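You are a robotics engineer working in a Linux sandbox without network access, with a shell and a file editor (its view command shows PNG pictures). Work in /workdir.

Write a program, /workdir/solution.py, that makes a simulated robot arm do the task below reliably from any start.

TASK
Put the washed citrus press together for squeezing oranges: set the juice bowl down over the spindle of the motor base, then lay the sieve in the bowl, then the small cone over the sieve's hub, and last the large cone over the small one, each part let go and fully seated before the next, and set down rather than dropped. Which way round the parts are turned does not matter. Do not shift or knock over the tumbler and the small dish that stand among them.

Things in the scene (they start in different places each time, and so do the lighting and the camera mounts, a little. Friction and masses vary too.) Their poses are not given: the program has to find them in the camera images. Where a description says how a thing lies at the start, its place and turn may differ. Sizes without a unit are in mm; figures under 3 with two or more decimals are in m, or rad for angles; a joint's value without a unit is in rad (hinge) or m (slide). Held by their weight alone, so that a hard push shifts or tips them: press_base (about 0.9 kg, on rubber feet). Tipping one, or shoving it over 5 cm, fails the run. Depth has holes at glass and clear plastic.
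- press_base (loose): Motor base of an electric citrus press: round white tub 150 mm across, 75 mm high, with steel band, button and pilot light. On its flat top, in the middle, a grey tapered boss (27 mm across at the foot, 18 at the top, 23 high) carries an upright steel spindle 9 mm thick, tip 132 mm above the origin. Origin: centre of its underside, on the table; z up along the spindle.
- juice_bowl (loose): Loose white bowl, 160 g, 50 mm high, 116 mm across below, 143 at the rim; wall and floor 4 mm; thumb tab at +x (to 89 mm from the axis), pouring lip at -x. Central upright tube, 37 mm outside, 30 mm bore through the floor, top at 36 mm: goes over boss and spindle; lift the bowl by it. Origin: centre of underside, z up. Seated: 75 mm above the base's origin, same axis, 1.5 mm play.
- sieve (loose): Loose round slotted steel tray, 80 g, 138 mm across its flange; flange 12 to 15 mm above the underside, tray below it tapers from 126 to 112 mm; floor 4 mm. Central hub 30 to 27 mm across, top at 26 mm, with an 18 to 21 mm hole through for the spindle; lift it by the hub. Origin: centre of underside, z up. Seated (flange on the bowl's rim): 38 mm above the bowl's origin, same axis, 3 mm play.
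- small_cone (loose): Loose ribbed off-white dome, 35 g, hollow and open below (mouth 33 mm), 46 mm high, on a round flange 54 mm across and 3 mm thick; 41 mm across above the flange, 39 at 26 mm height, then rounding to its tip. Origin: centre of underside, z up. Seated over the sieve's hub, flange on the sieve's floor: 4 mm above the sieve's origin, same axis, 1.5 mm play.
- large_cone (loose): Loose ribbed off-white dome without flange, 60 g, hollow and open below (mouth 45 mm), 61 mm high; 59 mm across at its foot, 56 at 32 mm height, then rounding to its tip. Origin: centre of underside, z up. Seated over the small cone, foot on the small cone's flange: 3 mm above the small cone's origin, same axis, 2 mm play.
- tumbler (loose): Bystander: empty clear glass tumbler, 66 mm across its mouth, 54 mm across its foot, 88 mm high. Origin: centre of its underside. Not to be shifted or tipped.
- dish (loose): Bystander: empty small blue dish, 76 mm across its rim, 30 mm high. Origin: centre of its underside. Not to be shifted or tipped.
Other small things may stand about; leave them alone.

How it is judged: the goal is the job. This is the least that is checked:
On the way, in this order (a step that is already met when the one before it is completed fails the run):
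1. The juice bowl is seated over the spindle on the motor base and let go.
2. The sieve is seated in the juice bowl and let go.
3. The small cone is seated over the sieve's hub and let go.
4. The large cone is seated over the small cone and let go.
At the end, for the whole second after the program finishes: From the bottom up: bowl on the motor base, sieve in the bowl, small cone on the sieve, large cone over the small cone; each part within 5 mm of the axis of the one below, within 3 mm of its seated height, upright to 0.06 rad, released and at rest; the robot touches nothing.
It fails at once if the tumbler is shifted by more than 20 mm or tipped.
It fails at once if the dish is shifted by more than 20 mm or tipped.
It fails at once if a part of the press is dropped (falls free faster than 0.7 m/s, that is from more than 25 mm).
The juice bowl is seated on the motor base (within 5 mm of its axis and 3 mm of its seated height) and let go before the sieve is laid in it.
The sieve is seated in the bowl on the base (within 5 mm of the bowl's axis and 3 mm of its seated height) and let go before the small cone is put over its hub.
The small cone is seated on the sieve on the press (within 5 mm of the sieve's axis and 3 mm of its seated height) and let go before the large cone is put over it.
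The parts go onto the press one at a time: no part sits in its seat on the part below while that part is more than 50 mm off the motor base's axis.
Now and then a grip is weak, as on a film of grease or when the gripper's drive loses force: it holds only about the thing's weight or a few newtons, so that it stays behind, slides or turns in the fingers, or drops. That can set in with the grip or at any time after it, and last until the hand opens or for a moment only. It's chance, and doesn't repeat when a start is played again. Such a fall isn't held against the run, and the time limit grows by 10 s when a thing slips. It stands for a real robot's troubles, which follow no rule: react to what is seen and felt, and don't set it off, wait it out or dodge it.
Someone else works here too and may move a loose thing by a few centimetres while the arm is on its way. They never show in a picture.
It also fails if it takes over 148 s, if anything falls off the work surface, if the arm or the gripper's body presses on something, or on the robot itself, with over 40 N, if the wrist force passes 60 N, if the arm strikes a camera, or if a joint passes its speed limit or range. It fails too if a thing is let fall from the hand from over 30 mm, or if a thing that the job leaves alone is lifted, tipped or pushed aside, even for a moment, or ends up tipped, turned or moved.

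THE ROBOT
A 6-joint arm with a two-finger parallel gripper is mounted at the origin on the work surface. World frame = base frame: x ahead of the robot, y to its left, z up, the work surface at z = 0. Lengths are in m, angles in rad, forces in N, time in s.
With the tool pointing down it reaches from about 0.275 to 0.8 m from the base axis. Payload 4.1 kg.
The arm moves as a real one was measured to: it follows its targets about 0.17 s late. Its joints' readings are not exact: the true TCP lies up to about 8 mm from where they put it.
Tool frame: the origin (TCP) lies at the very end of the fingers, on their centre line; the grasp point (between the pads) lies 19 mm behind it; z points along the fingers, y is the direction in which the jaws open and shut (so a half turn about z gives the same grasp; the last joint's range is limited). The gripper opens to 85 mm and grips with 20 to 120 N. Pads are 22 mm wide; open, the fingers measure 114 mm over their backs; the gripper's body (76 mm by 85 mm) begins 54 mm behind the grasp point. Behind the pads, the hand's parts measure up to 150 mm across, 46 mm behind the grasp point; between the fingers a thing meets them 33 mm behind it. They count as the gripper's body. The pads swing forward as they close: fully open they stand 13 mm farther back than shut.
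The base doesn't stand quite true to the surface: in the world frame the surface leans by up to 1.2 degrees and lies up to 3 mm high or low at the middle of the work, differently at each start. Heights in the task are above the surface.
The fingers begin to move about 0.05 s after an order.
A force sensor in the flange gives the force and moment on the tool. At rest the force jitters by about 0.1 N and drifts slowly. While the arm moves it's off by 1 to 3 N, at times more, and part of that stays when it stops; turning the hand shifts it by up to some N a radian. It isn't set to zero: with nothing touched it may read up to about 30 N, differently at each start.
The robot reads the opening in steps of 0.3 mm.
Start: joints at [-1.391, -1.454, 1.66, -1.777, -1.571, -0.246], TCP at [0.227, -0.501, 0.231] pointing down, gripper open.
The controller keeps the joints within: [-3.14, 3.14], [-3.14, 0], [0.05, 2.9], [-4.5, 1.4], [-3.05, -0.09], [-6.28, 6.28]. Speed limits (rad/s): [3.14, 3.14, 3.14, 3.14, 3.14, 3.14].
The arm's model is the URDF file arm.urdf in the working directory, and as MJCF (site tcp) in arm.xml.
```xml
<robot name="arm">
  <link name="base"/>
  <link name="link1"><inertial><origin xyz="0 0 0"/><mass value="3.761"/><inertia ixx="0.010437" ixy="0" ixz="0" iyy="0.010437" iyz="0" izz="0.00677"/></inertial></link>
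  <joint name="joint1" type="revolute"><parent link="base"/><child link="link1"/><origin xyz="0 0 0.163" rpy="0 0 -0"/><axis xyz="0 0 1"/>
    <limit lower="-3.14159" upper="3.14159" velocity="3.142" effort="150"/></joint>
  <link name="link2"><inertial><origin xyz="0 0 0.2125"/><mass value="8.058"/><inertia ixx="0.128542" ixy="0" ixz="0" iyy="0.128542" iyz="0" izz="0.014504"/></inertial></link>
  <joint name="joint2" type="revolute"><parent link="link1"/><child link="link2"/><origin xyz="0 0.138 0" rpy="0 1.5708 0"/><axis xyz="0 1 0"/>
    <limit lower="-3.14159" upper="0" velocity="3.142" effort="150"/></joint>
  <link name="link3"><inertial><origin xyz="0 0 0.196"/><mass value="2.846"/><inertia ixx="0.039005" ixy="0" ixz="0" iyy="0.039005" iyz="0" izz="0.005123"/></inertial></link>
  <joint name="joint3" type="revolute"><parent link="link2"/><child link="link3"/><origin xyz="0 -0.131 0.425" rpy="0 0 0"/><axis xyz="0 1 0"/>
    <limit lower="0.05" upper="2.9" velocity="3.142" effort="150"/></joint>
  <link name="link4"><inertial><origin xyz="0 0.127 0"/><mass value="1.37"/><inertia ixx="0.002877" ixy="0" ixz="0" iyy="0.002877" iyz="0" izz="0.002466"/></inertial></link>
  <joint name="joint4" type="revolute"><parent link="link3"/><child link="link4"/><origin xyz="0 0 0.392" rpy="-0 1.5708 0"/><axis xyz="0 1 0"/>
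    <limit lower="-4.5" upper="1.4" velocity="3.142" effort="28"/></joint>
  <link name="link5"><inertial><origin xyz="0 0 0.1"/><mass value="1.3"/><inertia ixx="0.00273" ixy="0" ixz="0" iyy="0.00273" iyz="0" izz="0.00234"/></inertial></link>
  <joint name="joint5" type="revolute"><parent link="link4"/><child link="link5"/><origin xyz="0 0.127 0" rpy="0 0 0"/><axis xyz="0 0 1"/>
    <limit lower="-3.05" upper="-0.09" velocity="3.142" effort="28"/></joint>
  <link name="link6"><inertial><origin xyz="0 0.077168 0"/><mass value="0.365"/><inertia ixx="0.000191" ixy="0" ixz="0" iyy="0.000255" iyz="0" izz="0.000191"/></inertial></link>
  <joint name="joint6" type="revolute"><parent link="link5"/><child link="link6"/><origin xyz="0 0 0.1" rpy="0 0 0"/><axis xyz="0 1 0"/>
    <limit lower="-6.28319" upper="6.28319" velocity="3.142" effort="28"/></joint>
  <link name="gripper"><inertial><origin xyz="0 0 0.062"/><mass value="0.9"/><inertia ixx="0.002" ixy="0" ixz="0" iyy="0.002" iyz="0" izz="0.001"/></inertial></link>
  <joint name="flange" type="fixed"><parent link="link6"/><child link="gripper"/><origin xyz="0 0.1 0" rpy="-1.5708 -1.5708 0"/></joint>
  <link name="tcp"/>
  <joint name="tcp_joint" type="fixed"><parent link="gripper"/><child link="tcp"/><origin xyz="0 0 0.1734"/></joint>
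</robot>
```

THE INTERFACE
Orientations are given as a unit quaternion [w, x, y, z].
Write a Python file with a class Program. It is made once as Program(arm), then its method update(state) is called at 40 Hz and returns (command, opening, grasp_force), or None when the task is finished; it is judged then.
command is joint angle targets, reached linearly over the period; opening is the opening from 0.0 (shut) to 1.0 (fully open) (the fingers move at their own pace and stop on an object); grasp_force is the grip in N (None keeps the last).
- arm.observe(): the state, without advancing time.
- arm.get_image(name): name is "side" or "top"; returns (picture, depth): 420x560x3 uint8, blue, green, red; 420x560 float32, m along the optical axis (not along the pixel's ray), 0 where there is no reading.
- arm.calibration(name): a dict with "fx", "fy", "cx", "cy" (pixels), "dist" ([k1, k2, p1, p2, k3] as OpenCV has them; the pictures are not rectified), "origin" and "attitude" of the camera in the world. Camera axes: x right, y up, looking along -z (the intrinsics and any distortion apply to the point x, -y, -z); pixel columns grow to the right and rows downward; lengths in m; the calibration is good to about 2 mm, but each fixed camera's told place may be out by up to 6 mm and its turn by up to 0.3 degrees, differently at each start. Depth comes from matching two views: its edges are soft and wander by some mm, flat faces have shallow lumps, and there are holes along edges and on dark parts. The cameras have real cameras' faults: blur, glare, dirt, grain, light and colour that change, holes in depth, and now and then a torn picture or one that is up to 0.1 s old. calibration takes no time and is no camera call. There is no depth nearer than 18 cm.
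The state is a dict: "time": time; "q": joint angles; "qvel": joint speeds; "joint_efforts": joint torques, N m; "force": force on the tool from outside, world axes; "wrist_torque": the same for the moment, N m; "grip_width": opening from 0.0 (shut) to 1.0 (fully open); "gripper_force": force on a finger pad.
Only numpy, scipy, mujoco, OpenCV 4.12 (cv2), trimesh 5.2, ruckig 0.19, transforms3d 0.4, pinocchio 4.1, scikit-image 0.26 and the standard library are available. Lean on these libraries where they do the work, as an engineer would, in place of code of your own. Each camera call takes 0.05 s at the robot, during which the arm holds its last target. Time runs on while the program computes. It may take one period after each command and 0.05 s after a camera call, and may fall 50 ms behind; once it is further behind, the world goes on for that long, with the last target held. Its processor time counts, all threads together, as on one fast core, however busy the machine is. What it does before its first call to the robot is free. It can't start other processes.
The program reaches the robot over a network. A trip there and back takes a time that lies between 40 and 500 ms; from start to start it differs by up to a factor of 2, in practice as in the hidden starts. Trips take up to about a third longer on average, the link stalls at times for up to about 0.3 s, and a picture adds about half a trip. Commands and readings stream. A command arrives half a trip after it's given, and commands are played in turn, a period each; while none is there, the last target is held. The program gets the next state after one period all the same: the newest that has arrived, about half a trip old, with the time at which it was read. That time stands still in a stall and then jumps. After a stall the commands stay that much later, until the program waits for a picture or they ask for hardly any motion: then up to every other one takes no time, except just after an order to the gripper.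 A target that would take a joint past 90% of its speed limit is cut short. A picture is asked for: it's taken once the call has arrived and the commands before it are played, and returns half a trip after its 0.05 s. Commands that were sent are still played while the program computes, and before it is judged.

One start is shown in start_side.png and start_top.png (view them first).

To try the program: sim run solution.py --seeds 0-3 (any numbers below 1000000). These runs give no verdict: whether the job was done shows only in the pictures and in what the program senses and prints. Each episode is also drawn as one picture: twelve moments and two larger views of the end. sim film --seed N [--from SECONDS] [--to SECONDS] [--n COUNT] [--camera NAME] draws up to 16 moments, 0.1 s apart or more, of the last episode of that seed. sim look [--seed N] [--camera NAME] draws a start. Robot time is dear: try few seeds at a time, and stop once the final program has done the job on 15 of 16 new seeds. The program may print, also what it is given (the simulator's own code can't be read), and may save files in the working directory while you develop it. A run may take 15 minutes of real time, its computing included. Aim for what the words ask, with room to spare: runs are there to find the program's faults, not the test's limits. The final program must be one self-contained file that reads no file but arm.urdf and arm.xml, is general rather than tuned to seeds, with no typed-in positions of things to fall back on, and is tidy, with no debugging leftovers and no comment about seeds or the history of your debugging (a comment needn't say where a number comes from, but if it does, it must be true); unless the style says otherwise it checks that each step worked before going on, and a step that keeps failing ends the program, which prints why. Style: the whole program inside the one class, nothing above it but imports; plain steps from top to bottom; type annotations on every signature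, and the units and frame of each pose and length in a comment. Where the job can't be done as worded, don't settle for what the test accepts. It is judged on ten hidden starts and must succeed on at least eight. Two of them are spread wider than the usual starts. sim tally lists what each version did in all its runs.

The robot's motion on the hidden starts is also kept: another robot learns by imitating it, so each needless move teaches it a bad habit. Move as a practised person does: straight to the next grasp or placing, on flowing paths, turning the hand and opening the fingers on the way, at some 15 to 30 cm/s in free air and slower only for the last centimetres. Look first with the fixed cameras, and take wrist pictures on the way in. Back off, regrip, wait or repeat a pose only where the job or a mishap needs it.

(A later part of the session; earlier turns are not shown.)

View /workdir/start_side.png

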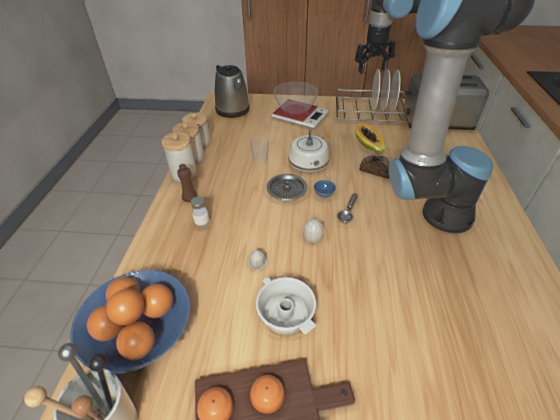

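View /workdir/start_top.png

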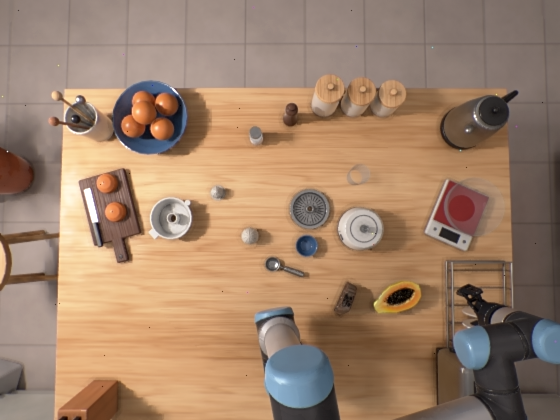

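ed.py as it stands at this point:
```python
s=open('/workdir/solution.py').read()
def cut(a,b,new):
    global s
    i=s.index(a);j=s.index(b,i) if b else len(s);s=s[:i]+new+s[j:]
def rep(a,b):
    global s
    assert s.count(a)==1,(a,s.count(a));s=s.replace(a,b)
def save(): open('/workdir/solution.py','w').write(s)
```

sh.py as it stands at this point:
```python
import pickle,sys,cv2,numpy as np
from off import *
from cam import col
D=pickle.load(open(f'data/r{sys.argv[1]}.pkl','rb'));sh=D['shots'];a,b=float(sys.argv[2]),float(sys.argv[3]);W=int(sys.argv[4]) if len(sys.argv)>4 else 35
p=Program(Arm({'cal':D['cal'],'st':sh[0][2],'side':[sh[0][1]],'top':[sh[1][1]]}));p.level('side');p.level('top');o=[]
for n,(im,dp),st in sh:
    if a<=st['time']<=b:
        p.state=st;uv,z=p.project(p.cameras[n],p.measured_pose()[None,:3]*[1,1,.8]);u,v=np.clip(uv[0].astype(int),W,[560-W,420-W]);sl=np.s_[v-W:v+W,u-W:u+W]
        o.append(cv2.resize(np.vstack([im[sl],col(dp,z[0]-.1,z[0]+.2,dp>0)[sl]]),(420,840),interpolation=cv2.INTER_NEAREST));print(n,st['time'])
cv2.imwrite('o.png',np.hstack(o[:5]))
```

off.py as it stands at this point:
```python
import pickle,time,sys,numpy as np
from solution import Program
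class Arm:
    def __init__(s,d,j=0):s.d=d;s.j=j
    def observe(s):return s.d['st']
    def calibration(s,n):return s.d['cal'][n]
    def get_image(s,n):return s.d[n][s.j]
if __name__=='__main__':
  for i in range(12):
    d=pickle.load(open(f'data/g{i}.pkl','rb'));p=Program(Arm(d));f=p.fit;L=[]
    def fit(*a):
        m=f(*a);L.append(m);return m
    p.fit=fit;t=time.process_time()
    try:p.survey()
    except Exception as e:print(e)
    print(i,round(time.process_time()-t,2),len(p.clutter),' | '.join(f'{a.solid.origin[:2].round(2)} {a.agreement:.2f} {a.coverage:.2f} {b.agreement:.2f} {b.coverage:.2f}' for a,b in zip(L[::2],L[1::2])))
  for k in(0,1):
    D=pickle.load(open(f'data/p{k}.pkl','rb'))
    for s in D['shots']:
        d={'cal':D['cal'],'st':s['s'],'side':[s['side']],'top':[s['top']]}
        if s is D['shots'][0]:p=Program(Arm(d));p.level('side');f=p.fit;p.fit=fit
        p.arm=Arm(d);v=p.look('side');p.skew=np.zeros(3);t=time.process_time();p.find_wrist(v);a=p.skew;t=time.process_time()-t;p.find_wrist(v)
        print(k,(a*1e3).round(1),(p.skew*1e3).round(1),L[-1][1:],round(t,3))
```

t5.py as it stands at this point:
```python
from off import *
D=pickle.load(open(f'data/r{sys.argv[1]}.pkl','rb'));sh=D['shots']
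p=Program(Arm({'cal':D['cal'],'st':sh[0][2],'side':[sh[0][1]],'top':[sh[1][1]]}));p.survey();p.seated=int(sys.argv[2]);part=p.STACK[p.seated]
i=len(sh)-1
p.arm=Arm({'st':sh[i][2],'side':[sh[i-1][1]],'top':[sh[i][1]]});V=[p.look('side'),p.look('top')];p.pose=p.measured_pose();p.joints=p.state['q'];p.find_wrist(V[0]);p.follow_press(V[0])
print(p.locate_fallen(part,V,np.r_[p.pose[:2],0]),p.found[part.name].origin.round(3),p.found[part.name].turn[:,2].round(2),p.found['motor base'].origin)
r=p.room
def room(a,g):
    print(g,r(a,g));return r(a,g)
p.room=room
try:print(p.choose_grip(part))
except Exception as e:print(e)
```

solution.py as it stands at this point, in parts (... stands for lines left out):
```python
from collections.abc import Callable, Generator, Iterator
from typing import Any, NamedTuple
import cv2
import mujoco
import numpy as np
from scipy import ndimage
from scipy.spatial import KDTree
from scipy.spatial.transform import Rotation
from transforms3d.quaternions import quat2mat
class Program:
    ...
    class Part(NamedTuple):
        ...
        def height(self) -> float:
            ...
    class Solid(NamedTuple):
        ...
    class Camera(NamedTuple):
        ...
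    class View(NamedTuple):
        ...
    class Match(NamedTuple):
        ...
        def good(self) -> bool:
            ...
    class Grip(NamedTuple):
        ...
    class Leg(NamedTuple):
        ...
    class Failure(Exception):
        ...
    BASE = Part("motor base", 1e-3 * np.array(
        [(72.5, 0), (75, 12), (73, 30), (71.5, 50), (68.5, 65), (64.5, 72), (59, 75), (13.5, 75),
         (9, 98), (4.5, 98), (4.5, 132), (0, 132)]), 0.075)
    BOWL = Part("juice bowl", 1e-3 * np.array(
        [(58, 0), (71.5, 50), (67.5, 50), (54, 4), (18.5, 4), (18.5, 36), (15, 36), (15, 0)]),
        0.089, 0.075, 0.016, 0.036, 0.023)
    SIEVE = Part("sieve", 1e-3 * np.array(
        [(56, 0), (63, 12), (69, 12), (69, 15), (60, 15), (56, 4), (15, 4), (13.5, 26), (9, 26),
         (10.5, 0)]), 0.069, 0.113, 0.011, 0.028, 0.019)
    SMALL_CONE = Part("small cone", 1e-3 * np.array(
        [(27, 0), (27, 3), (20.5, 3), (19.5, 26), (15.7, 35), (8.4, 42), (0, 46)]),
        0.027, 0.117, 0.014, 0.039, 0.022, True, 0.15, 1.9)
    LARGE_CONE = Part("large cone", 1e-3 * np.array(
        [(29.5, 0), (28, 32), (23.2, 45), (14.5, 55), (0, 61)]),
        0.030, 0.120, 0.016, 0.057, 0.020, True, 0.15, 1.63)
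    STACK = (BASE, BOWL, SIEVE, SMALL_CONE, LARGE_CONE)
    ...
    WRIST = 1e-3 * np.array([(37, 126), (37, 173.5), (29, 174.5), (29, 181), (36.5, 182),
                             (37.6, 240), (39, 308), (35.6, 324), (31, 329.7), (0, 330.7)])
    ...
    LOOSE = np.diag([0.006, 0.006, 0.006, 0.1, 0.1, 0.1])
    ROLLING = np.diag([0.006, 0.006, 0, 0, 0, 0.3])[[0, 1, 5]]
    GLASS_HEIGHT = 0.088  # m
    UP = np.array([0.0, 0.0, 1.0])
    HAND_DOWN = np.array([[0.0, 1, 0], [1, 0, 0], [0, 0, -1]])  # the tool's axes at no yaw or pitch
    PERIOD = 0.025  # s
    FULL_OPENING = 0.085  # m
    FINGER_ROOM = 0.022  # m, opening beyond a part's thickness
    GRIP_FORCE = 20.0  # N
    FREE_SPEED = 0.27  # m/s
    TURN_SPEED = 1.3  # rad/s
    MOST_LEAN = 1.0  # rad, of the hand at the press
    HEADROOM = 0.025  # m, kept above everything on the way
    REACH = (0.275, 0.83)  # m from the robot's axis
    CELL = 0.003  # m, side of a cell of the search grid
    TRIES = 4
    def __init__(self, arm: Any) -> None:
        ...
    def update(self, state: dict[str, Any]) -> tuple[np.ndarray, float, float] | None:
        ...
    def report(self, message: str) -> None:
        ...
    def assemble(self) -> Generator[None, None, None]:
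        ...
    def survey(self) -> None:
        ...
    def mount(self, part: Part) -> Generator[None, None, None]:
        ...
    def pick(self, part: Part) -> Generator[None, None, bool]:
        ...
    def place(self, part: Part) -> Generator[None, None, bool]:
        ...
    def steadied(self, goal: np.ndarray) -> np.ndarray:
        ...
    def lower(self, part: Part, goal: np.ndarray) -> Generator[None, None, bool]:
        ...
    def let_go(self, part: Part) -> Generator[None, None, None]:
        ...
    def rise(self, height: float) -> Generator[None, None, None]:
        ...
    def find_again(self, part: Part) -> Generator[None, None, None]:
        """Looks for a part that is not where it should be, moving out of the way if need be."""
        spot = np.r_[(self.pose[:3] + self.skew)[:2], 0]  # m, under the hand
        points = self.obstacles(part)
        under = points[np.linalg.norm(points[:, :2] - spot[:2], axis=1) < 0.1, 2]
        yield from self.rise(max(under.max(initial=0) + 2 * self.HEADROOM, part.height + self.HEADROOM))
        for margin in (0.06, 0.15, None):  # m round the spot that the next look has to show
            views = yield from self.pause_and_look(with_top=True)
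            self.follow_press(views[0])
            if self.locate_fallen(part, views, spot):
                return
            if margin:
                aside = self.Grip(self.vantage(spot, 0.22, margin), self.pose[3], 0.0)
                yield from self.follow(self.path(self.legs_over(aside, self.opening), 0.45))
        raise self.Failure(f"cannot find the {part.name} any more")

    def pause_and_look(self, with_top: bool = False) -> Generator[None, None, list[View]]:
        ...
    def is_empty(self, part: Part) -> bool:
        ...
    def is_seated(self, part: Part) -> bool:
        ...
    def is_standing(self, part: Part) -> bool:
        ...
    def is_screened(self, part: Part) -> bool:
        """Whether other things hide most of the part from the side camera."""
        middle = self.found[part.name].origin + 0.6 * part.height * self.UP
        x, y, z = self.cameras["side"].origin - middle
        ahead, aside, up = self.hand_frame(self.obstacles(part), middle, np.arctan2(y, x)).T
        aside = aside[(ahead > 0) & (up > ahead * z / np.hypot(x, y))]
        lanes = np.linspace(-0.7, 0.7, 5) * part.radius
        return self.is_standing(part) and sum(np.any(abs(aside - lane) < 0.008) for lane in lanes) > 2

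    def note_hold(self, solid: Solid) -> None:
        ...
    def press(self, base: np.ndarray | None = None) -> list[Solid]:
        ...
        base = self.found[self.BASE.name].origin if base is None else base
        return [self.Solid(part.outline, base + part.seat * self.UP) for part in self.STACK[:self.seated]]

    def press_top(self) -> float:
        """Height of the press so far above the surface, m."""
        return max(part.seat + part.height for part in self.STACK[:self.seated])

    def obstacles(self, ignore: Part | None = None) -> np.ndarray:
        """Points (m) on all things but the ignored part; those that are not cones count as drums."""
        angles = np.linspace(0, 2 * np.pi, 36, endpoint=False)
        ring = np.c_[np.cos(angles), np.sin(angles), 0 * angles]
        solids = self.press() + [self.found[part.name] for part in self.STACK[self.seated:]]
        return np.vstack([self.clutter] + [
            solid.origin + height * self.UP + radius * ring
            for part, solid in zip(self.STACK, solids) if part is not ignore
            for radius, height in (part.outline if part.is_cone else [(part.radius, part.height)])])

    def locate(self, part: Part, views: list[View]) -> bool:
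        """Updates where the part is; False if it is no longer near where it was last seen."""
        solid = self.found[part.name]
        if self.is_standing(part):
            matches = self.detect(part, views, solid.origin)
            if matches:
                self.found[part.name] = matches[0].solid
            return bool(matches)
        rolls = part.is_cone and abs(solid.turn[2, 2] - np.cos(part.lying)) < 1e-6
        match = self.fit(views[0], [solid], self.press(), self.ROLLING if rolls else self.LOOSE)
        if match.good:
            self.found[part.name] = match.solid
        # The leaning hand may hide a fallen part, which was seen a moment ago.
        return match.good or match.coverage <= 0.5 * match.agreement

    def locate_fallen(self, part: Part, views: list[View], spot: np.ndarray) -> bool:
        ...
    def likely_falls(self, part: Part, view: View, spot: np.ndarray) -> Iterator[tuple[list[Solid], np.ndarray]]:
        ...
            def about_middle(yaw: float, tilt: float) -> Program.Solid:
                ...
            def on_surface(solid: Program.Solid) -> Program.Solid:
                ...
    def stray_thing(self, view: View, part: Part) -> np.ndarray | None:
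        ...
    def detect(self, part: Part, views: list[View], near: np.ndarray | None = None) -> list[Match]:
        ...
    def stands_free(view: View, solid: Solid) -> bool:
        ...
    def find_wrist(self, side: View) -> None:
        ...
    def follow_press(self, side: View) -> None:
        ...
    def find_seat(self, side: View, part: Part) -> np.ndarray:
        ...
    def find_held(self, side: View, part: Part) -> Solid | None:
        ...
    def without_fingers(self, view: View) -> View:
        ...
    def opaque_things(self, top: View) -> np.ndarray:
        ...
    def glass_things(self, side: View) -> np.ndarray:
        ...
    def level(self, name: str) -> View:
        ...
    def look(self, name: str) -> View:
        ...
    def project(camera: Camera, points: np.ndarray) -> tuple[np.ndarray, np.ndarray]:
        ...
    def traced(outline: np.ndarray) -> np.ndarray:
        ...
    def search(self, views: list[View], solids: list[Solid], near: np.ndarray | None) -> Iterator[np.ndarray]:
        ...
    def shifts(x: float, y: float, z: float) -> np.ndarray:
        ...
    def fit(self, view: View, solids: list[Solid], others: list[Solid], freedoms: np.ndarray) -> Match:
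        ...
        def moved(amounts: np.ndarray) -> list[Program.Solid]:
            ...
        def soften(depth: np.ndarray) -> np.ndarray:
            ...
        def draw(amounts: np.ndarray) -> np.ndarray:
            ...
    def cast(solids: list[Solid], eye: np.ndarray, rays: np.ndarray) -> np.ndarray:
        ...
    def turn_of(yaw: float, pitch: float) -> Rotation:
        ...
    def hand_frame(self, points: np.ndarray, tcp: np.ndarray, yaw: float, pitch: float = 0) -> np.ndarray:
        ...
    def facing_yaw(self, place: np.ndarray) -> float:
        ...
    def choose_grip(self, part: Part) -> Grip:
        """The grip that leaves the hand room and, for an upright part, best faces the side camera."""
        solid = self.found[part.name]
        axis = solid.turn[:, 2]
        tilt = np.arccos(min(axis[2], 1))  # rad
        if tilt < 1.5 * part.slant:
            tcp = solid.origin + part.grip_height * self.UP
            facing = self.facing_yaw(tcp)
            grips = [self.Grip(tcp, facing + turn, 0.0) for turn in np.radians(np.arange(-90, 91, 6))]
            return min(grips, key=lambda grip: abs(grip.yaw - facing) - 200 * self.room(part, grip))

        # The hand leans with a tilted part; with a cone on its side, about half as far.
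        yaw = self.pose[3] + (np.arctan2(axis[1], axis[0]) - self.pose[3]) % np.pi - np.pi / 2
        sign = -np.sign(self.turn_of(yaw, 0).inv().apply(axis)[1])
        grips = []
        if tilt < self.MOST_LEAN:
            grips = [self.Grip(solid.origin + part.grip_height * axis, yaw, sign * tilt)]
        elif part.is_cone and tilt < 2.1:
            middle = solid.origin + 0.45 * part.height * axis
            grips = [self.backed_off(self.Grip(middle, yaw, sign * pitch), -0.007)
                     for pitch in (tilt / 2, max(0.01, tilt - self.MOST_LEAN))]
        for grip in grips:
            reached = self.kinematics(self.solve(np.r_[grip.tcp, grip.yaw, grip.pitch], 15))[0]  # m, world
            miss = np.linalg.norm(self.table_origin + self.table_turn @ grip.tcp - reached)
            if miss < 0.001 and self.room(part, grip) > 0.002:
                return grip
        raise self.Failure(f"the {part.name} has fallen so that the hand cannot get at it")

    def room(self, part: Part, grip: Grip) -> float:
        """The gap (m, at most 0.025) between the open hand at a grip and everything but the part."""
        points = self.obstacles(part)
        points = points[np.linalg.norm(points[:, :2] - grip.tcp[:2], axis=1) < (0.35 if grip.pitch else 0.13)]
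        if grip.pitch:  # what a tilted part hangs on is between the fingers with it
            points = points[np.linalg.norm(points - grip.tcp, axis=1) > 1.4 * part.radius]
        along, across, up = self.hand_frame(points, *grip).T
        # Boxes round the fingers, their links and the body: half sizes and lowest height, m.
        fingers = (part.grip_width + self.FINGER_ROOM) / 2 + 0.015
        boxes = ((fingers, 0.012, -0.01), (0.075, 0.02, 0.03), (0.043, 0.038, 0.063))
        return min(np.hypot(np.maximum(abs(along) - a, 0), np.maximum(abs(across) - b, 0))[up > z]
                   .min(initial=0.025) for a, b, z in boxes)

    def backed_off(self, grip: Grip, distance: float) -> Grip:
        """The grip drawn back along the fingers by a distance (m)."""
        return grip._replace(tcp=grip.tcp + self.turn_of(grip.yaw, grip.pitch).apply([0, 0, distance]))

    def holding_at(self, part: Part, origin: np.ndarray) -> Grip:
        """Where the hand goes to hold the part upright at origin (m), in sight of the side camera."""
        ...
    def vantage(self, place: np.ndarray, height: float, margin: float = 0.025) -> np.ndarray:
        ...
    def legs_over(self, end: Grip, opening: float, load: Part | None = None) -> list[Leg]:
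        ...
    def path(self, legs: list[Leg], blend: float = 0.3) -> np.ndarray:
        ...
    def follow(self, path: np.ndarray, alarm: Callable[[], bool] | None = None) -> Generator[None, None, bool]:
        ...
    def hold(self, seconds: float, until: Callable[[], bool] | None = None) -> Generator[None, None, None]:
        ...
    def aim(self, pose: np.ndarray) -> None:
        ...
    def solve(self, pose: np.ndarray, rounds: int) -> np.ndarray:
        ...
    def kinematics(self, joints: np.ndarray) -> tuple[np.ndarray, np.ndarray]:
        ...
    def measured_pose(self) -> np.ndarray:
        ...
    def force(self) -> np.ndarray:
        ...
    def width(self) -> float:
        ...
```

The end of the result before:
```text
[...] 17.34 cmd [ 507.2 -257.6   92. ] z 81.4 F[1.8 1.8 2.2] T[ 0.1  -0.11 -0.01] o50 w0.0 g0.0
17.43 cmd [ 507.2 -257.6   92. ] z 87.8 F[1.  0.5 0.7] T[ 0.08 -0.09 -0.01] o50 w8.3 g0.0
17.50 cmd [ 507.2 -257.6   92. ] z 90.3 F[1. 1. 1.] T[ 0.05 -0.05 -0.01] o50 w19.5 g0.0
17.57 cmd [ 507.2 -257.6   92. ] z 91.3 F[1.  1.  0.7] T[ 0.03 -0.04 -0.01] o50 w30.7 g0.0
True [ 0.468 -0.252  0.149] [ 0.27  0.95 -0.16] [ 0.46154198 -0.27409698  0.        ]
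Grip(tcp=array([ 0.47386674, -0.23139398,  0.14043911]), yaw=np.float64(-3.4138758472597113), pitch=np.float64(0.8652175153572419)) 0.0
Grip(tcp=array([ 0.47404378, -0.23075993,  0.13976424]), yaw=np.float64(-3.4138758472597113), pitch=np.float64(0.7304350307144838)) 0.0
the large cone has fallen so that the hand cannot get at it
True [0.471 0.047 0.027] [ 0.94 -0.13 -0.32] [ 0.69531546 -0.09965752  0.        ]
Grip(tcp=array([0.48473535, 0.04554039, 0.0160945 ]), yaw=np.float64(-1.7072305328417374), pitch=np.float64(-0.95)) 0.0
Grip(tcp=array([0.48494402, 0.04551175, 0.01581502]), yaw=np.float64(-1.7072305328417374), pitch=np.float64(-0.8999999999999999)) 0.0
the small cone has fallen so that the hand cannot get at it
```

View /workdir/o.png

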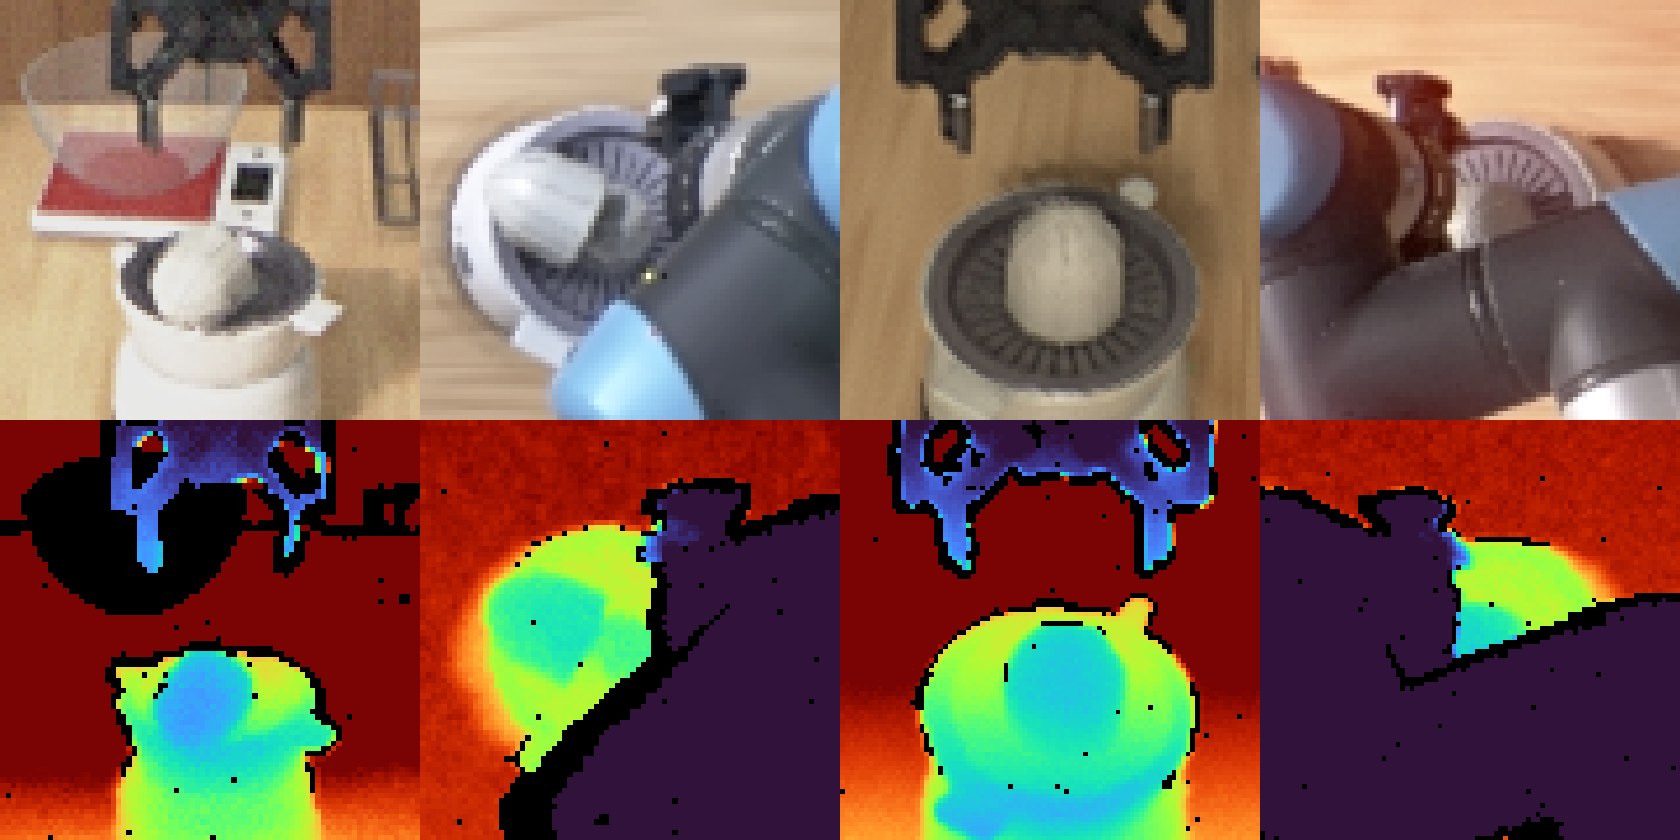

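```bash
cd /workdir; python3 - <<'E'
from ed import *
cut("    def obstacles(","    def locate(",'''    def obstacles(self, ignore: Part | None = None, exact: bool = False) -> np.ndarray:
        """Points (m) on all things but the ignored part. Unless exact, parts count as drums."""
        angles = np.linspace(0, 2 * np.pi, 36, endpoint=False)
        ring = np.c_[np.cos(angles), np.sin(angles), 0 * angles]
        solids = self.press() + [self.found[part.name] for part in self.STACK[self.seated:]]
        points = [self.clutter]
        for part, solid in zip(self.STACK, solids):
            if part is not ignore:
                # The bowl's tab and lip may point any way, so it is always a drum.
                rims = part.outline if exact and part is not self.BOWL else [(part.radius, part.height)]
                points += [solid.origin + height * self.UP + radius * ring for radius, height in rims]
        return np.vstack(points)

''')
cut('''        points = self.obstacles(part)
        points = points[np.linalg.norm(points[:, :2] - grip.tcp''',"    def backed_off(",'''        points = self.obstacles(part, exact=True)
        points = points[np.linalg.norm(points[:, :2] - grip.tcp[:2], axis=1) < (0.35 if grip.pitch else 0.13)]
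        if grip.pitch:  # what a tilted part hangs on is between the fingers with it
            points = points[np.linalg.norm(points - grip.tcp, axis=1) > 1.4 * part.radius]
        along, across, up = self.hand_frame(points, *grip).T
        # Boxes round the fingers, their links and the body: half sizes and span of heights, m.
        fingers = (part.grip_width + self.FINGER_ROOM) / 2 + 0.015
        boxes = ((fingers, 0.012, -0.01, 1), (fingers + 0.012, 0.018, 0.028, 1),
                 (0.075, 0.02, 0.04, 0.125 if grip.pitch else 1), (0.043, 0.038, 0.063, 1))
        return min(np.hypot(np.maximum(abs(along) - a, 0), np.maximum(abs(across) - b, 0))
                   [(up > low) & (up < high)].min(initial=0.025) for a, b, low, high in boxes)

''')
rep("self.hand_frame(self.obstacles(part), middle","self.hand_frame(self.obstacles(part, exact=True), middle")
save()
E
python3 t5.py 19 4; python3 t5.py 17 3; (cat solution.py wrap.txt drop.txt; echo "DROP={4:1.5}") > dd.py; sim run dd.py --seeds 5 | awk '/DROP/{p=1} p||/^seed|peaks/' | grep -v "fit.*x1.* d\[.*a0\.[0-7]" | tail -32;  (cat solution.py wrap.txt drop.txt; echo "DROP={3:0.95,4:1.3};VERB=0") > dd.py; sim run dd.py --seeds 4
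```

```text
True [ 0.468 -0.252  0.149] [ 0.27  0.95 -0.16] [ 0.46154198 -0.27409698  0.        ]
Grip(tcp=array([ 0.47386674, -0.23139398,  0.14043911]), yaw=np.float64(-3.4138758472597113), pitch=np.float64(0.8652175153572419)) 0.0
Grip(tcp=array([ 0.47404378, -0.23075993,  0.13976424]), yaw=np.float64(-3.4138758472597113), pitch=np.float64(0.7304350307144838)) 0.0
the large cone has fallen so that the hand cannot get at it
True [0.471 0.047 0.027] [ 0.94 -0.13 -0.32] [ 0.69531546 -0.09965752  0.        ]
Grip(tcp=array([0.48473535, 0.04554039, 0.0160945 ]), yaw=np.float64(-1.7072305328417374), pitch=np.float64(-0.95)) 0.0
Grip(tcp=array([0.48494402, 0.04551175, 0.01581502]), yaw=np.float64(-1.7072305328417374), pitch=np.float64(-0.8999999999999999)) 0.0
the small cone has fallen so that the hand cannot get at it
seed 5: ran (40.33 s, 3.59 s of it while the program computed)
  peaks (forces smoothed over 0.04 s; joint_speed as a share of its limit): {'wrist_N': 20.72, 'joint_speed': 0.45}
    DROP 4 35.05 [ 0.512 -0.189  0.199  2.811  0.   ]
       35.75 fit wristx1 [ 462.1 -273.7  203.7] d[ 0.1  0.  -0.3] tilt 0.0 a0.89 c0.64
       35.75 fit motor basex4 [ 461.6 -273.4    0. ] d[-0.2  0.5  0. ] tilt 0.0 a0.95 c0.75
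       35.75 fit small conex1 [ 461.1 -274.4  117. ] d[-0.5 -1.   0. ] tilt 0.0 a0.92 c0.71
     35.75 s  cannot see the large cone in the fingers
       36.50 fit wristx1 [ 462.8 -274.7  203.8] d[ 0.9 -0.8  0.1] tilt 0.0 a0.89 c0.63
       36.50 fit motor basex4 [ 461.5 -273.9    0. ] d[-0.1 -0.5  0. ] tilt 0.0 a0.96 c0.89
       36.50 fit small conex1 [ 461.1 -276.3  117. ] d[-0.4 -2.4  0. ] tilt 0.0 a0.99 c0.94
     36.50 s  cannot see the large cone in the fingers
     36.50 s  the large cone slipped out of the fingers
       38.42 fit wristx1 [ 462.4 -274.2  213.4] d[-0.4  0.5  0.4] tilt 0.0 a0.88 c0.64
       38.42 fit motor basex4 [ 461.  -273.9    0. ] d[-0.5 -0.   0. ] tilt 0.0 a0.97 c0.90
       38.42 fit large conex1 [ 615.2 -253.    29.8] d[1.3 4.8 0. ] tilt 93.4 a0.82 c0.76
       38.42 fit large conex1 [ 614.5 -239.    29.8] d[ 0.6 -8.6  0. ] tilt 93.4 a0.87 c0.77
       38.42 fit large conex1 [ 615.5 -251.1   29.8] d[0.3 1.9 0. ] tilt 93.4 a0.87 c0.81
       38.42 fit large conex1 [ 614.5 -241.    29.8] d[ 0.  -1.9  0. ] tilt 93.4 a0.89 c0.79
       38.42 fit large conex1 [ 615.6 -250.6   29.8] d[0.1 0.5 0. ] tilt 93.4 a0.88 c0.82
       38.42 fit large conex1 [ 614.7 -242.    29.8] d[ 0.2 -1.   0. ] tilt 93.4 a0.91 c0.81
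     38.42 s  giving up: the large cone has fallen so that the hand cannot get at it
    saved r21
seed 5 drawn, picture: /workdir/pics/film_36_5.png
1 run
seed 4: ran (54.68 s, 3.79 s of it while the program computed)
  peaks (forces smoothed over 0.04 s; joint_speed as a share of its limit): {'wrist_N': 11.52, 'joint_speed': 0.29}
  printed:
    AIM juice bowl [697.9 -99.4 103.9] [  1.4  -1.9 -15.4] [0. 0.]
    CONTACT 1.3
     12.83 s  juice bowl seated
    AIM sieve [696.5 -96.2 140.1] [  0.2   0.4 -14.2] [ 0. -0.]
    CONTACT 1.1
     20.88 s  sieve seated
    DROP 3 25.275 [ 0.538  0.027  0.116 -3.068 -0.   ]
     26.18 s  the small cone slipped out of the fingers
    AIM small cone [699.1 -99.6 145.7] [  2.1  -0.8 -15. ] [0. 0.]
    CONTACT -0.5
     35.98 s  small cone seated
    DROP 4 41.3333 [ 0.62   0.124  0.134 -2.951 -0.   ]
     42.29 s  the large cone slipped out of the fingers
    AIM large cone [696.6 -97.4 149.9] [  1.8   0.4 -17.8] [ 0. -0.]
    CONTACT -0.6
     52.26 s  large cone seated
     53.26 s  the press is together
    saved r22
seed 4 drawn, picture: /workdir/pics/film_37_4.png
1 run
```

```bash
cd /workdir; python3 - <<'E'
s=open('t5.py').read()
s=s.replace("    print(g,r(a,g));return r(a,g)","""    P=p.obstacles(a,True);H=p.hand_frame(P,*g);m=(abs(H[:,0])<.075)&(abs(H[:,1])<.038)&(H[:,2]>-.01)&(H[:,2]<.4)&(np.linalg.norm(P-g.tcp,axis=1)>.04)
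    print(g,r(a,g));print(np.c_[P[m],H[m]].round(3)[::max(1,m.sum()//8)]);return r(a,g)""")
open('t5.py','w').write("import numpy;numpy.set_printoptions(suppress=True)\n"+s)
E
python3 t5.py 21 4; python3 t5.py 19 4 | head -12; python3 sh.py 21 38 39 70
```

View /workdir/pics/film_36_5.png

```text
True [ 0.616 -0.251  0.03 ] [-0.99  0.11 -0.06] [ 0.46099702 -0.27393117  0.        ]
Grip(tcp=array([ 0.59346958, -0.24819365,  0.02341908]), yaw=np.float64(-1.679112079435419), pitch=np.float64(0.8149999999999998)) 0.0
[[ 0.534 -0.274  0.03   0.032 -0.034  0.046]
 [ 0.458 -0.271  0.098  0.037 -0.037  0.148]
 [ 0.461 -0.274  0.132  0.04  -0.009  0.168]
 [ 0.513 -0.244  0.128  0.004  0.021  0.13 ]
 [ 0.448 -0.272  0.139  0.039 -0.014  0.183]
 [ 0.463 -0.284  0.113  0.05  -0.021  0.153]
 [ 0.468 -0.255  0.12   0.02  -0.015  0.156]
 [ 0.445 -0.274  0.152  0.042 -0.006  0.193]
 [ 0.461 -0.274  0.163  0.04   0.013  0.19 ]]
Grip(tcp=array([ 0.5925052 , -0.24808878,  0.02256397]), yaw=np.float64(-1.679112079435419), pitch=np.float64(0.6299999999999997)) 0.0
[[ 0.532 -0.274  0.05   0.032 -0.03   0.056]
 [ 0.465 -0.275  0.132  0.04  -0.035  0.161]
 [ 0.521 -0.308  0.125  0.068  0.008  0.121]
 [ 0.474 -0.266  0.117  0.031 -0.038  0.145]
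 [ 0.461 -0.283  0.139  0.049 -0.034  0.169]
 [ 0.474 -0.29   0.12   0.054 -0.034  0.145]
 [ 0.447 -0.282  0.152  0.049 -0.037  0.187]
 [ 0.461 -0.282  0.159  0.048 -0.022  0.185]
 [ 0.461 -0.274  0.163  0.04  -0.021  0.189]]
the large cone has fallen so that the hand cannot get at it
True [ 0.468 -0.252  0.149] [ 0.27  0.95 -0.16] [ 0.46154198 -0.27409698  0.        ]
Grip(tcp=array([ 0.47386674, -0.23139398,  0.14043911]), yaw=np.float64(-3.4138758472597113), pitch=np.float64(0.8652175153572419)) 0.0
[[ 0.545 -0.244  0.125 -0.072 -0.017 -0.004]
 [ 0.53  -0.217  0.125 -0.05  -0.031  0.012]
 [ 0.446 -0.186  0.125  0.039 -0.035  0.017]
 [ 0.417 -0.197  0.125  0.064 -0.023  0.004]
 [ 0.516 -0.243  0.125 -0.044 -0.012 -0.01 ]
 [ 0.521 -0.24   0.125 -0.048 -0.015 -0.006]
 [ 0.438 -0.209  0.125  0.041 -0.019 -0.001]
 [ 0.521 -0.24   0.128 -0.048 -0.013 -0.004]
 [ 0.438 -0.209  0.128  0.041 -0.017  0.001]
 [ 0.514 -0.244  0.128 -0.042 -0.008 -0.009]]
side 38.1917
top 38.4167
```

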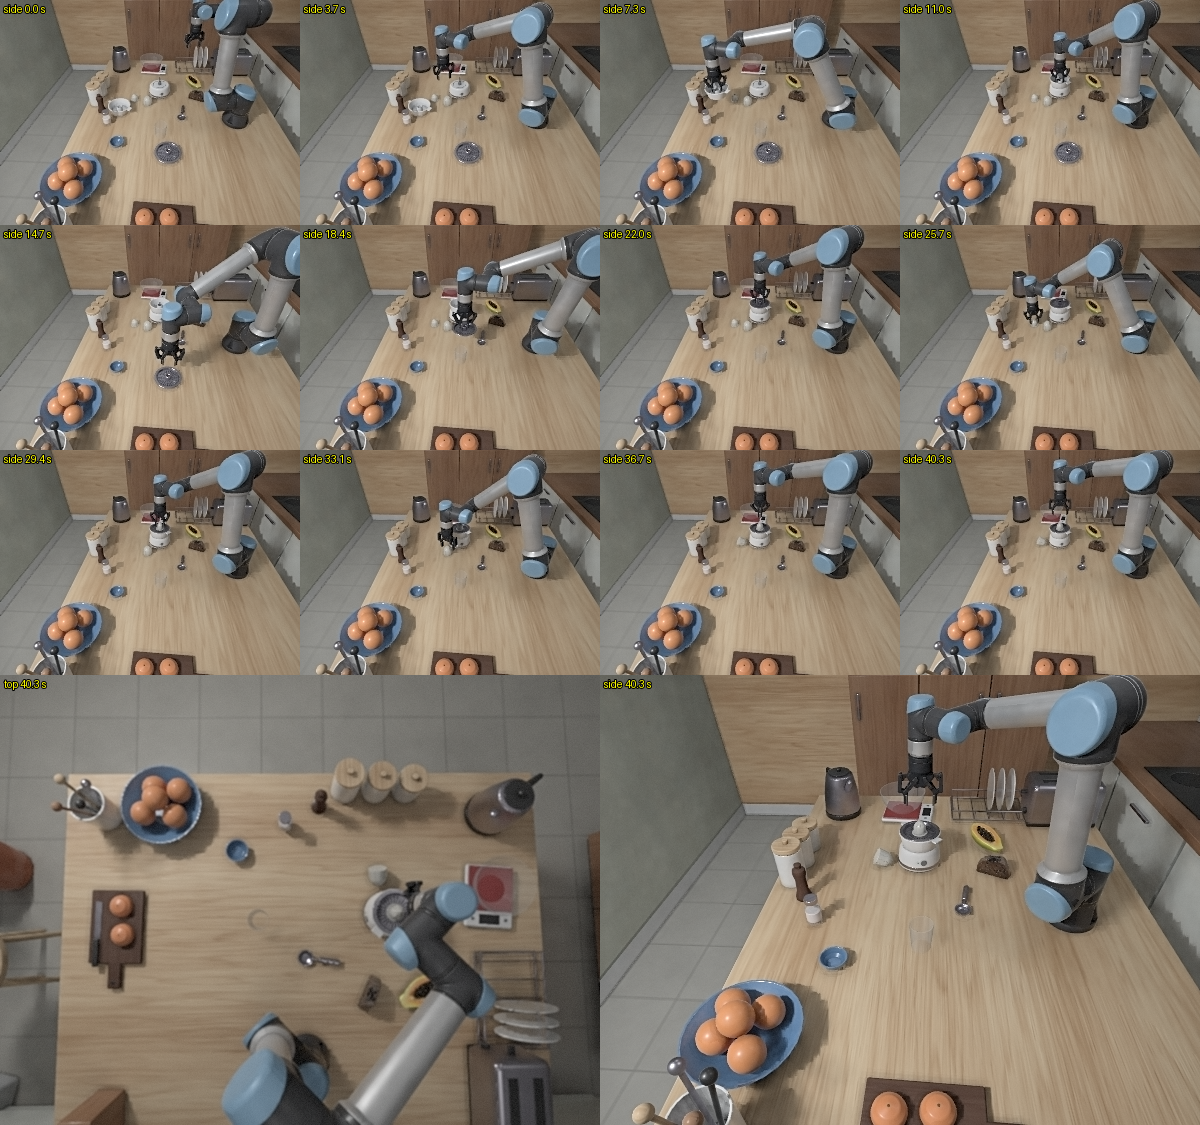

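```bash
cd /workdir; python3 - <<'E'
from ed import *
rep('''            grips = [self.backed_off(self.Grip(middle, yaw, sign * pitch), -0.007)
                     for pitch in (tilt / 2, max(0.01, tilt - self.MOST_LEAN))]''','''            grips = [self.backed_off(self.Grip(middle, yaw, sign * pitch), -depth)
                     for depth in (0.007, 0.0) for pitch in (tilt / 2, max(0.01, tilt - self.MOST_LEAN))]''')
rep("boxes = ((fingers, 0.012, -0.01, 1)","boxes = ((fingers, 0.012, -0.006, 1)")
save()
E
cat > tip.txt <<'E'
_pl=Program.place;_cg=Program.choose_grip;done=set()
def place(self,part):
    if part.is_cone and part.name not in done:
        done.add(part.name);p=self.pose.copy()
        yield from self.follow(self.path([self.Leg(p[:3]+[0,0,.06],.15),self.Leg(p[:3]+[0,0,.06],.1,pitch=TIP),self.Leg(p[:3]+[0,0,.025],.05)]))
        yield from self.hold(.3); yield from self.let_go(part); yield from self.hold(.5)
        yield from self.follow(self.path([self.Leg(p[:3]+[0,0,.09],.15),self.Leg(p[:3]+[0,0,.09],.1,pitch=0)]))
        print('TIPPED');return False
    if not part.is_cone: self.in_hand=self.Solid(part.outline,np.array([0,0,-part.grip_height]))
    return (yield from _pl(self,part))
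def cg(self,part):
    g=_cg(self,part)
    if not part.is_cone: g=g._replace(pitch=.2,tcp=g.tcp+[0,0,.002])
    elif g.pitch: print('GRIP',g,self.found[part.name].turn[:,2].round(2))
    return g
Program.place=place;Program.choose_grip=cg
E
(cat solution.py wrap.txt tip.txt; echo "TIP=1.0;VERB=0") > dd.py; sim run dd.py --seeds 2
```

```text
seed 2: ran (37.07 s, 3.29 s of it while the program computed)
  peaks (forces smoothed over 0.04 s; joint_speed as a share of its limit): {'wrist_N': 7.81, 'joint_speed': 0.36}; upsets: ['juice_bowl was moved 19 mm at 4.5 s']
  printed:
    AIM juice bowl [ 695.3 -107.3  104.4] [  0.7  -4.8 -18.4] [ 0.  12.4]
     10.18 s  the juice bowl is not lined up with the press
    AIM juice bowl [ 694.6 -101.3  104.7] [  0.2  -5.  -19.2] [12.4 12.7]
    CONTACT 0.3
     14.17 s  juice bowl seated
    AIM sieve [ 695.2 -101.6  136.3] [  0.6  -0.2 -12.8] [0.  9.8]
     21.32 s  the sieve is not lined up with the press
    AIM sieve [ 692.7 -101.2  136.7] [ -1.8  -1.6 -13.9] [ 9.8 11.3]
    CONTACT 0.7
     24.48 s  sieve seated
    TIPPED
     35.12 s  giving up: the small cone has fallen so that the hand cannot get at it
    saved r23
seed 2 drawn, picture: /workdir/pics/film_38_2.png
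1 run
```

```bash
cd /workdir; python3 t5.py 23 3;  (cat solution.py wrap.txt tip.txt; echo "TIP=-1.0;VERB=0") > dd.py; sim run dd.py --seeds 2
```

```text
True [0.599 0.355 0.027] [ 0.57  0.75 -0.32] [ 0.70200793 -0.1001004   0.        ]
the small cone has fallen so that the hand cannot get at it
seed 2: ran (65.83 s, 4.69 s of it while the program computed)
  peaks (forces smoothed over 0.04 s; joint_speed as a share of its limit): {'wrist_N': 13.02, 'joint_speed': 0.57}; upsets: ['juice_bowl was moved 19 mm at 4.5 s']
  printed:
    AIM juice bowl [ 695.3 -107.3  104.4] [  0.7  -4.8 -18.4] [ 0.  12.4]
     10.18 s  the juice bowl is not lined up with the press
    AIM juice bowl [ 694.7 -101.   105. ] [  0.1  -4.5 -19.5] [12.4 11.7]
    CONTACT -0.0
     14.21 s  juice bowl seated
    AIM sieve [ 693.3 -101.8  137.2] [ -1.4  -0.  -13.6] [0.  9.9]
     21.32 s  the sieve is not lined up with the press
    AIM sieve [ 693.3 -100.6  137.4] [ -1.1  -1.3 -14.4] [ 9.9 10.8]
    CONTACT 0.4
     24.53 s  sieve seated
    TIPPED
    GRIP Grip(tcp=array([0.61769126, 0.31496917, 0.0160945 ]), yaw=np.float64(-4.217698810116526), pitch=np.float64(-0.95)) [-0.83 -0.45 -0.32]
    GRIP Grip(tcp=array([0.61743132, 0.31558216, 0.0160945 ]), yaw=np.float64(-4.216076757710203), pitch=np.float64(-0.95)) [-0.83 -0.45 -0.32]
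    AIM small cone [691.9 -97.6 144.9] [ -0.7 -17.6  -2.7] [54.4 57. ]
    CONTACT 1.3
     48.75 s  small cone seated
    TIPPED
     62.33 s  missed the large cone
     63.99 s  giving up: the large cone has fallen so that the hand cannot get at it
    saved r24
seed 2 drawn, picture: /workdir/pics/film_39_2.png
1 run
```

```bash
cd /workdir; python3 sh.py 24 57 65 45; cat > t6.py <<'E'
from off import *
np.set_printoptions(suppress=True)
D=pickle.load(open(f'data/r{sys.argv[1]}.pkl','rb'));sh=D['shots']
p=Program(Arm({'cal':D['cal'],'st':sh[0][2],'side':[sh[0][1]],'top':[sh[1][1]]}));p.survey();p.seated=int(sys.argv[2]);part=p.STACK[p.seated]
for i in [j for j,x in enumerate(sh) if x[0]=='top' and j>2 and x[2]['time']>float(sys.argv[3])]:
    p.arm=Arm({'st':sh[i][2],'side':[sh[i-1][1]],'top':[sh[i][1]]});V=[p.look('side'),p.look('top')];p.pose=p.measured_pose();p.joints=p.state['q'];p.find_wrist(V[0]);print(sh[i][2]['time'])
    def fit(*a):
        m=Program.fit(p,*a);print('   ',m.solid.origin.round(3),m.solid.turn[:,2].round(2),np.round(m[1:],2));return m
    p.fit=fit;print(p.locate_fallen(part,V,np.r_[p.pose[:2],0]));del p.fit
E
python3 t6.py 24 4 55
```

View /workdir/o.png

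```text
side 59.5417
top 59.7083
side 61.0833
side 63.8167
top 63.9917
59.7083
    [ 0.493 -0.055  0.   ] [0. 0. 1.] [  0.97   0.73 149.55]
    [ 0.493 -0.029  0.03 ] [ 0.1  -0.99 -0.06] [ 0.79  0.5  55.35]
    [ 0.471 -0.052  0.03 ] [ 0.97 -0.25 -0.06] [  0.87   0.71 116.42]
    [ 0.472 -0.066  0.03 ] [ 0.95  0.3  -0.06] [  0.87   0.76 128.23]
    [ 0.505 -0.08   0.03 ] [-0.41  0.91 -0.06] [  0.84   0.74 122.02]
    [ 0.513 -0.075  0.03 ] [-0.72  0.69 -0.06] [  0.87   0.77 138.05]
    [ 0.517 -0.042  0.03 ] [-0.86 -0.51 -0.06] [  0.85   0.66 104.66]
    [ 0.493 -0.055  0.   ] [0. 0. 1.] [  0.97   0.73 149.56]
    [ 0.511 -0.076  0.03 ] [-0.65  0.76 -0.06] [  0.88   0.77 138.39]
    [ 0.47  -0.062  0.03 ] [ 0.98  0.16 -0.06] [  0.91   0.79 142.27]
    [ 0.509 -0.077  0.03 ] [-0.58  0.82 -0.06] [  0.88   0.78 141.66]
    [ 0.493 -0.055  0.   ] [0. 0. 1.] [  0.97   0.73 149.56]
    [ 0.47  -0.062  0.03 ] [ 0.99  0.15 -0.06] [  0.9    0.79 140.69]
True
63.9917
    [ 0.492 -0.054  0.   ] [0. 0. 1.] [  0.97   0.7  135.01]
    [ 0.491 -0.028  0.03 ] [ 0.15 -0.99 -0.06] [ 0.76  0.46 61.66]
    [ 0.473 -0.049  0.03 ] [ 0.94 -0.34 -0.06] [  0.88   0.69 116.46]
    [ 0.472 -0.071  0.03 ] [ 0.85  0.52 -0.06] [  0.78   0.67 114.5 ]
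    [ 0.505 -0.079  0.03 ] [-0.43  0.9  -0.06] [  0.89   0.77 147.25]
    [ 0.51  -0.075  0.03 ] [-0.66  0.75 -0.06] [  0.91   0.79 150.92]
    [ 0.518 -0.042  0.03 ] [-0.89 -0.46 -0.06] [  0.81   0.62 105.8 ]
    [ 0.508 -0.076  0.03 ] [-0.61  0.79 -0.06] [  0.92   0.81 155.06]
    [ 0.507 -0.077  0.03 ] [-0.56  0.83 -0.06] [  0.92   0.8  154.34]
    [ 0.492 -0.054  0.   ] [0. 0. 1.] [  0.97   0.7  135.11]
    [ 0.47  -0.053  0.03 ] [ 0.99 -0.15 -0.06] [  0.87   0.7  119.93]
    [ 0.508 -0.076  0.03 ] [-0.6   0.8  -0.06] [  0.92   0.81 155.22]
    [ 0.508 -0.076  0.03 ] [-0.59  0.81 -0.06] [  0.92   0.8  156.41]
True
```

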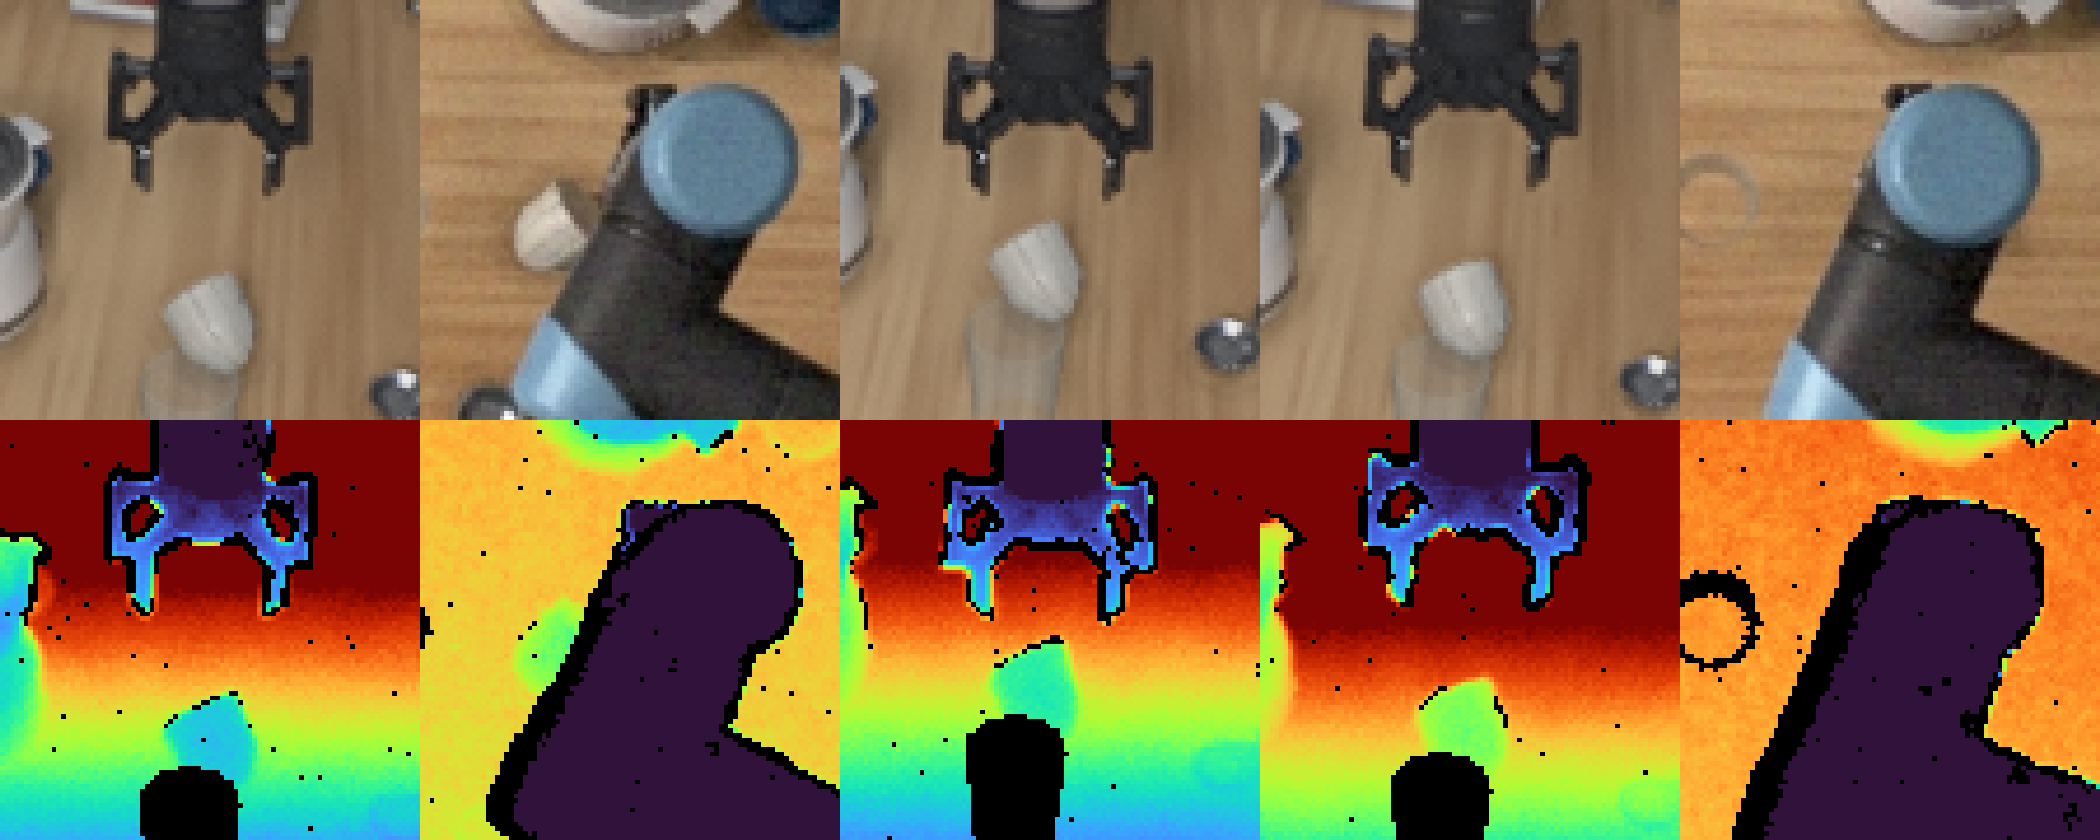

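```bash
cd /workdir; for t in 1.8 1.9 2.0 2.1 2.25; do sed "s/0.15, 1.63)/0.15, $t)/" solution.py > /tmp/solution.py; cp t6.py off.py /tmp/; echo $t; python3 /tmp/t6.py 24 4 55 | grep -B1 True| grep -v '^[T-]'; python3 /tmp/t6.py 21 4 38 | grep -B1 True| grep -v '^[T-]'; done
```

```text
1.8
    [ 0.509 -0.076  0.035] [-0.61  0.76 -0.23] [  0.91   0.8  161.11]
    [ 0.507 -0.075  0.035] [-0.58  0.78 -0.23] [  0.94   0.81 173.4 ]
    [ 0.616 -0.244  0.035] [-0.97 -0.1  -0.23] [  0.96   0.89 144.81]
1.9
    [ 0.509 -0.075  0.037] [-0.58  0.74 -0.32] [  0.93   0.81 176.79]
    [ 0.507 -0.075  0.037] [-0.57  0.76 -0.32] [  0.95   0.83 187.24]
    [ 0.615 -0.251  0.037] [-0.93  0.16 -0.32] [  0.94   0.88 153.15]
2.0
    [ 0.509 -0.074  0.04 ] [-0.61  0.68 -0.42] [  0.93   0.82 182.24]
    [ 0.507 -0.074  0.04 ] [-0.58  0.7  -0.42] [  0.96   0.84 182.28]
    [ 0.614 -0.252  0.04 ] [-0.88  0.23 -0.42] [  0.87   0.81 127.88]
2.1
    [ 0.513 -0.069  0.043] [-0.75  0.43 -0.5 ] [  0.93   0.81 149.31]
    [ 0.506 -0.074  0.043] [-0.52  0.69 -0.5 ] [  0.97   0.86 177.13]
    [ 0.613 -0.254  0.043] [-0.81  0.29 -0.5 ] [  0.81   0.75 108.46]
2.25
    [ 0.509 -0.07   0.046] [-0.59  0.51 -0.63] [  0.93   0.81 153.63]
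    [ 0.509 -0.069  0.046] [-0.6   0.49 -0.63] [  0.92   0.8  138.2 ]
    [ 0.575 -0.255  0.046] [ 0.72  0.3  -0.63] [ 0.8   0.74 99.71]
```

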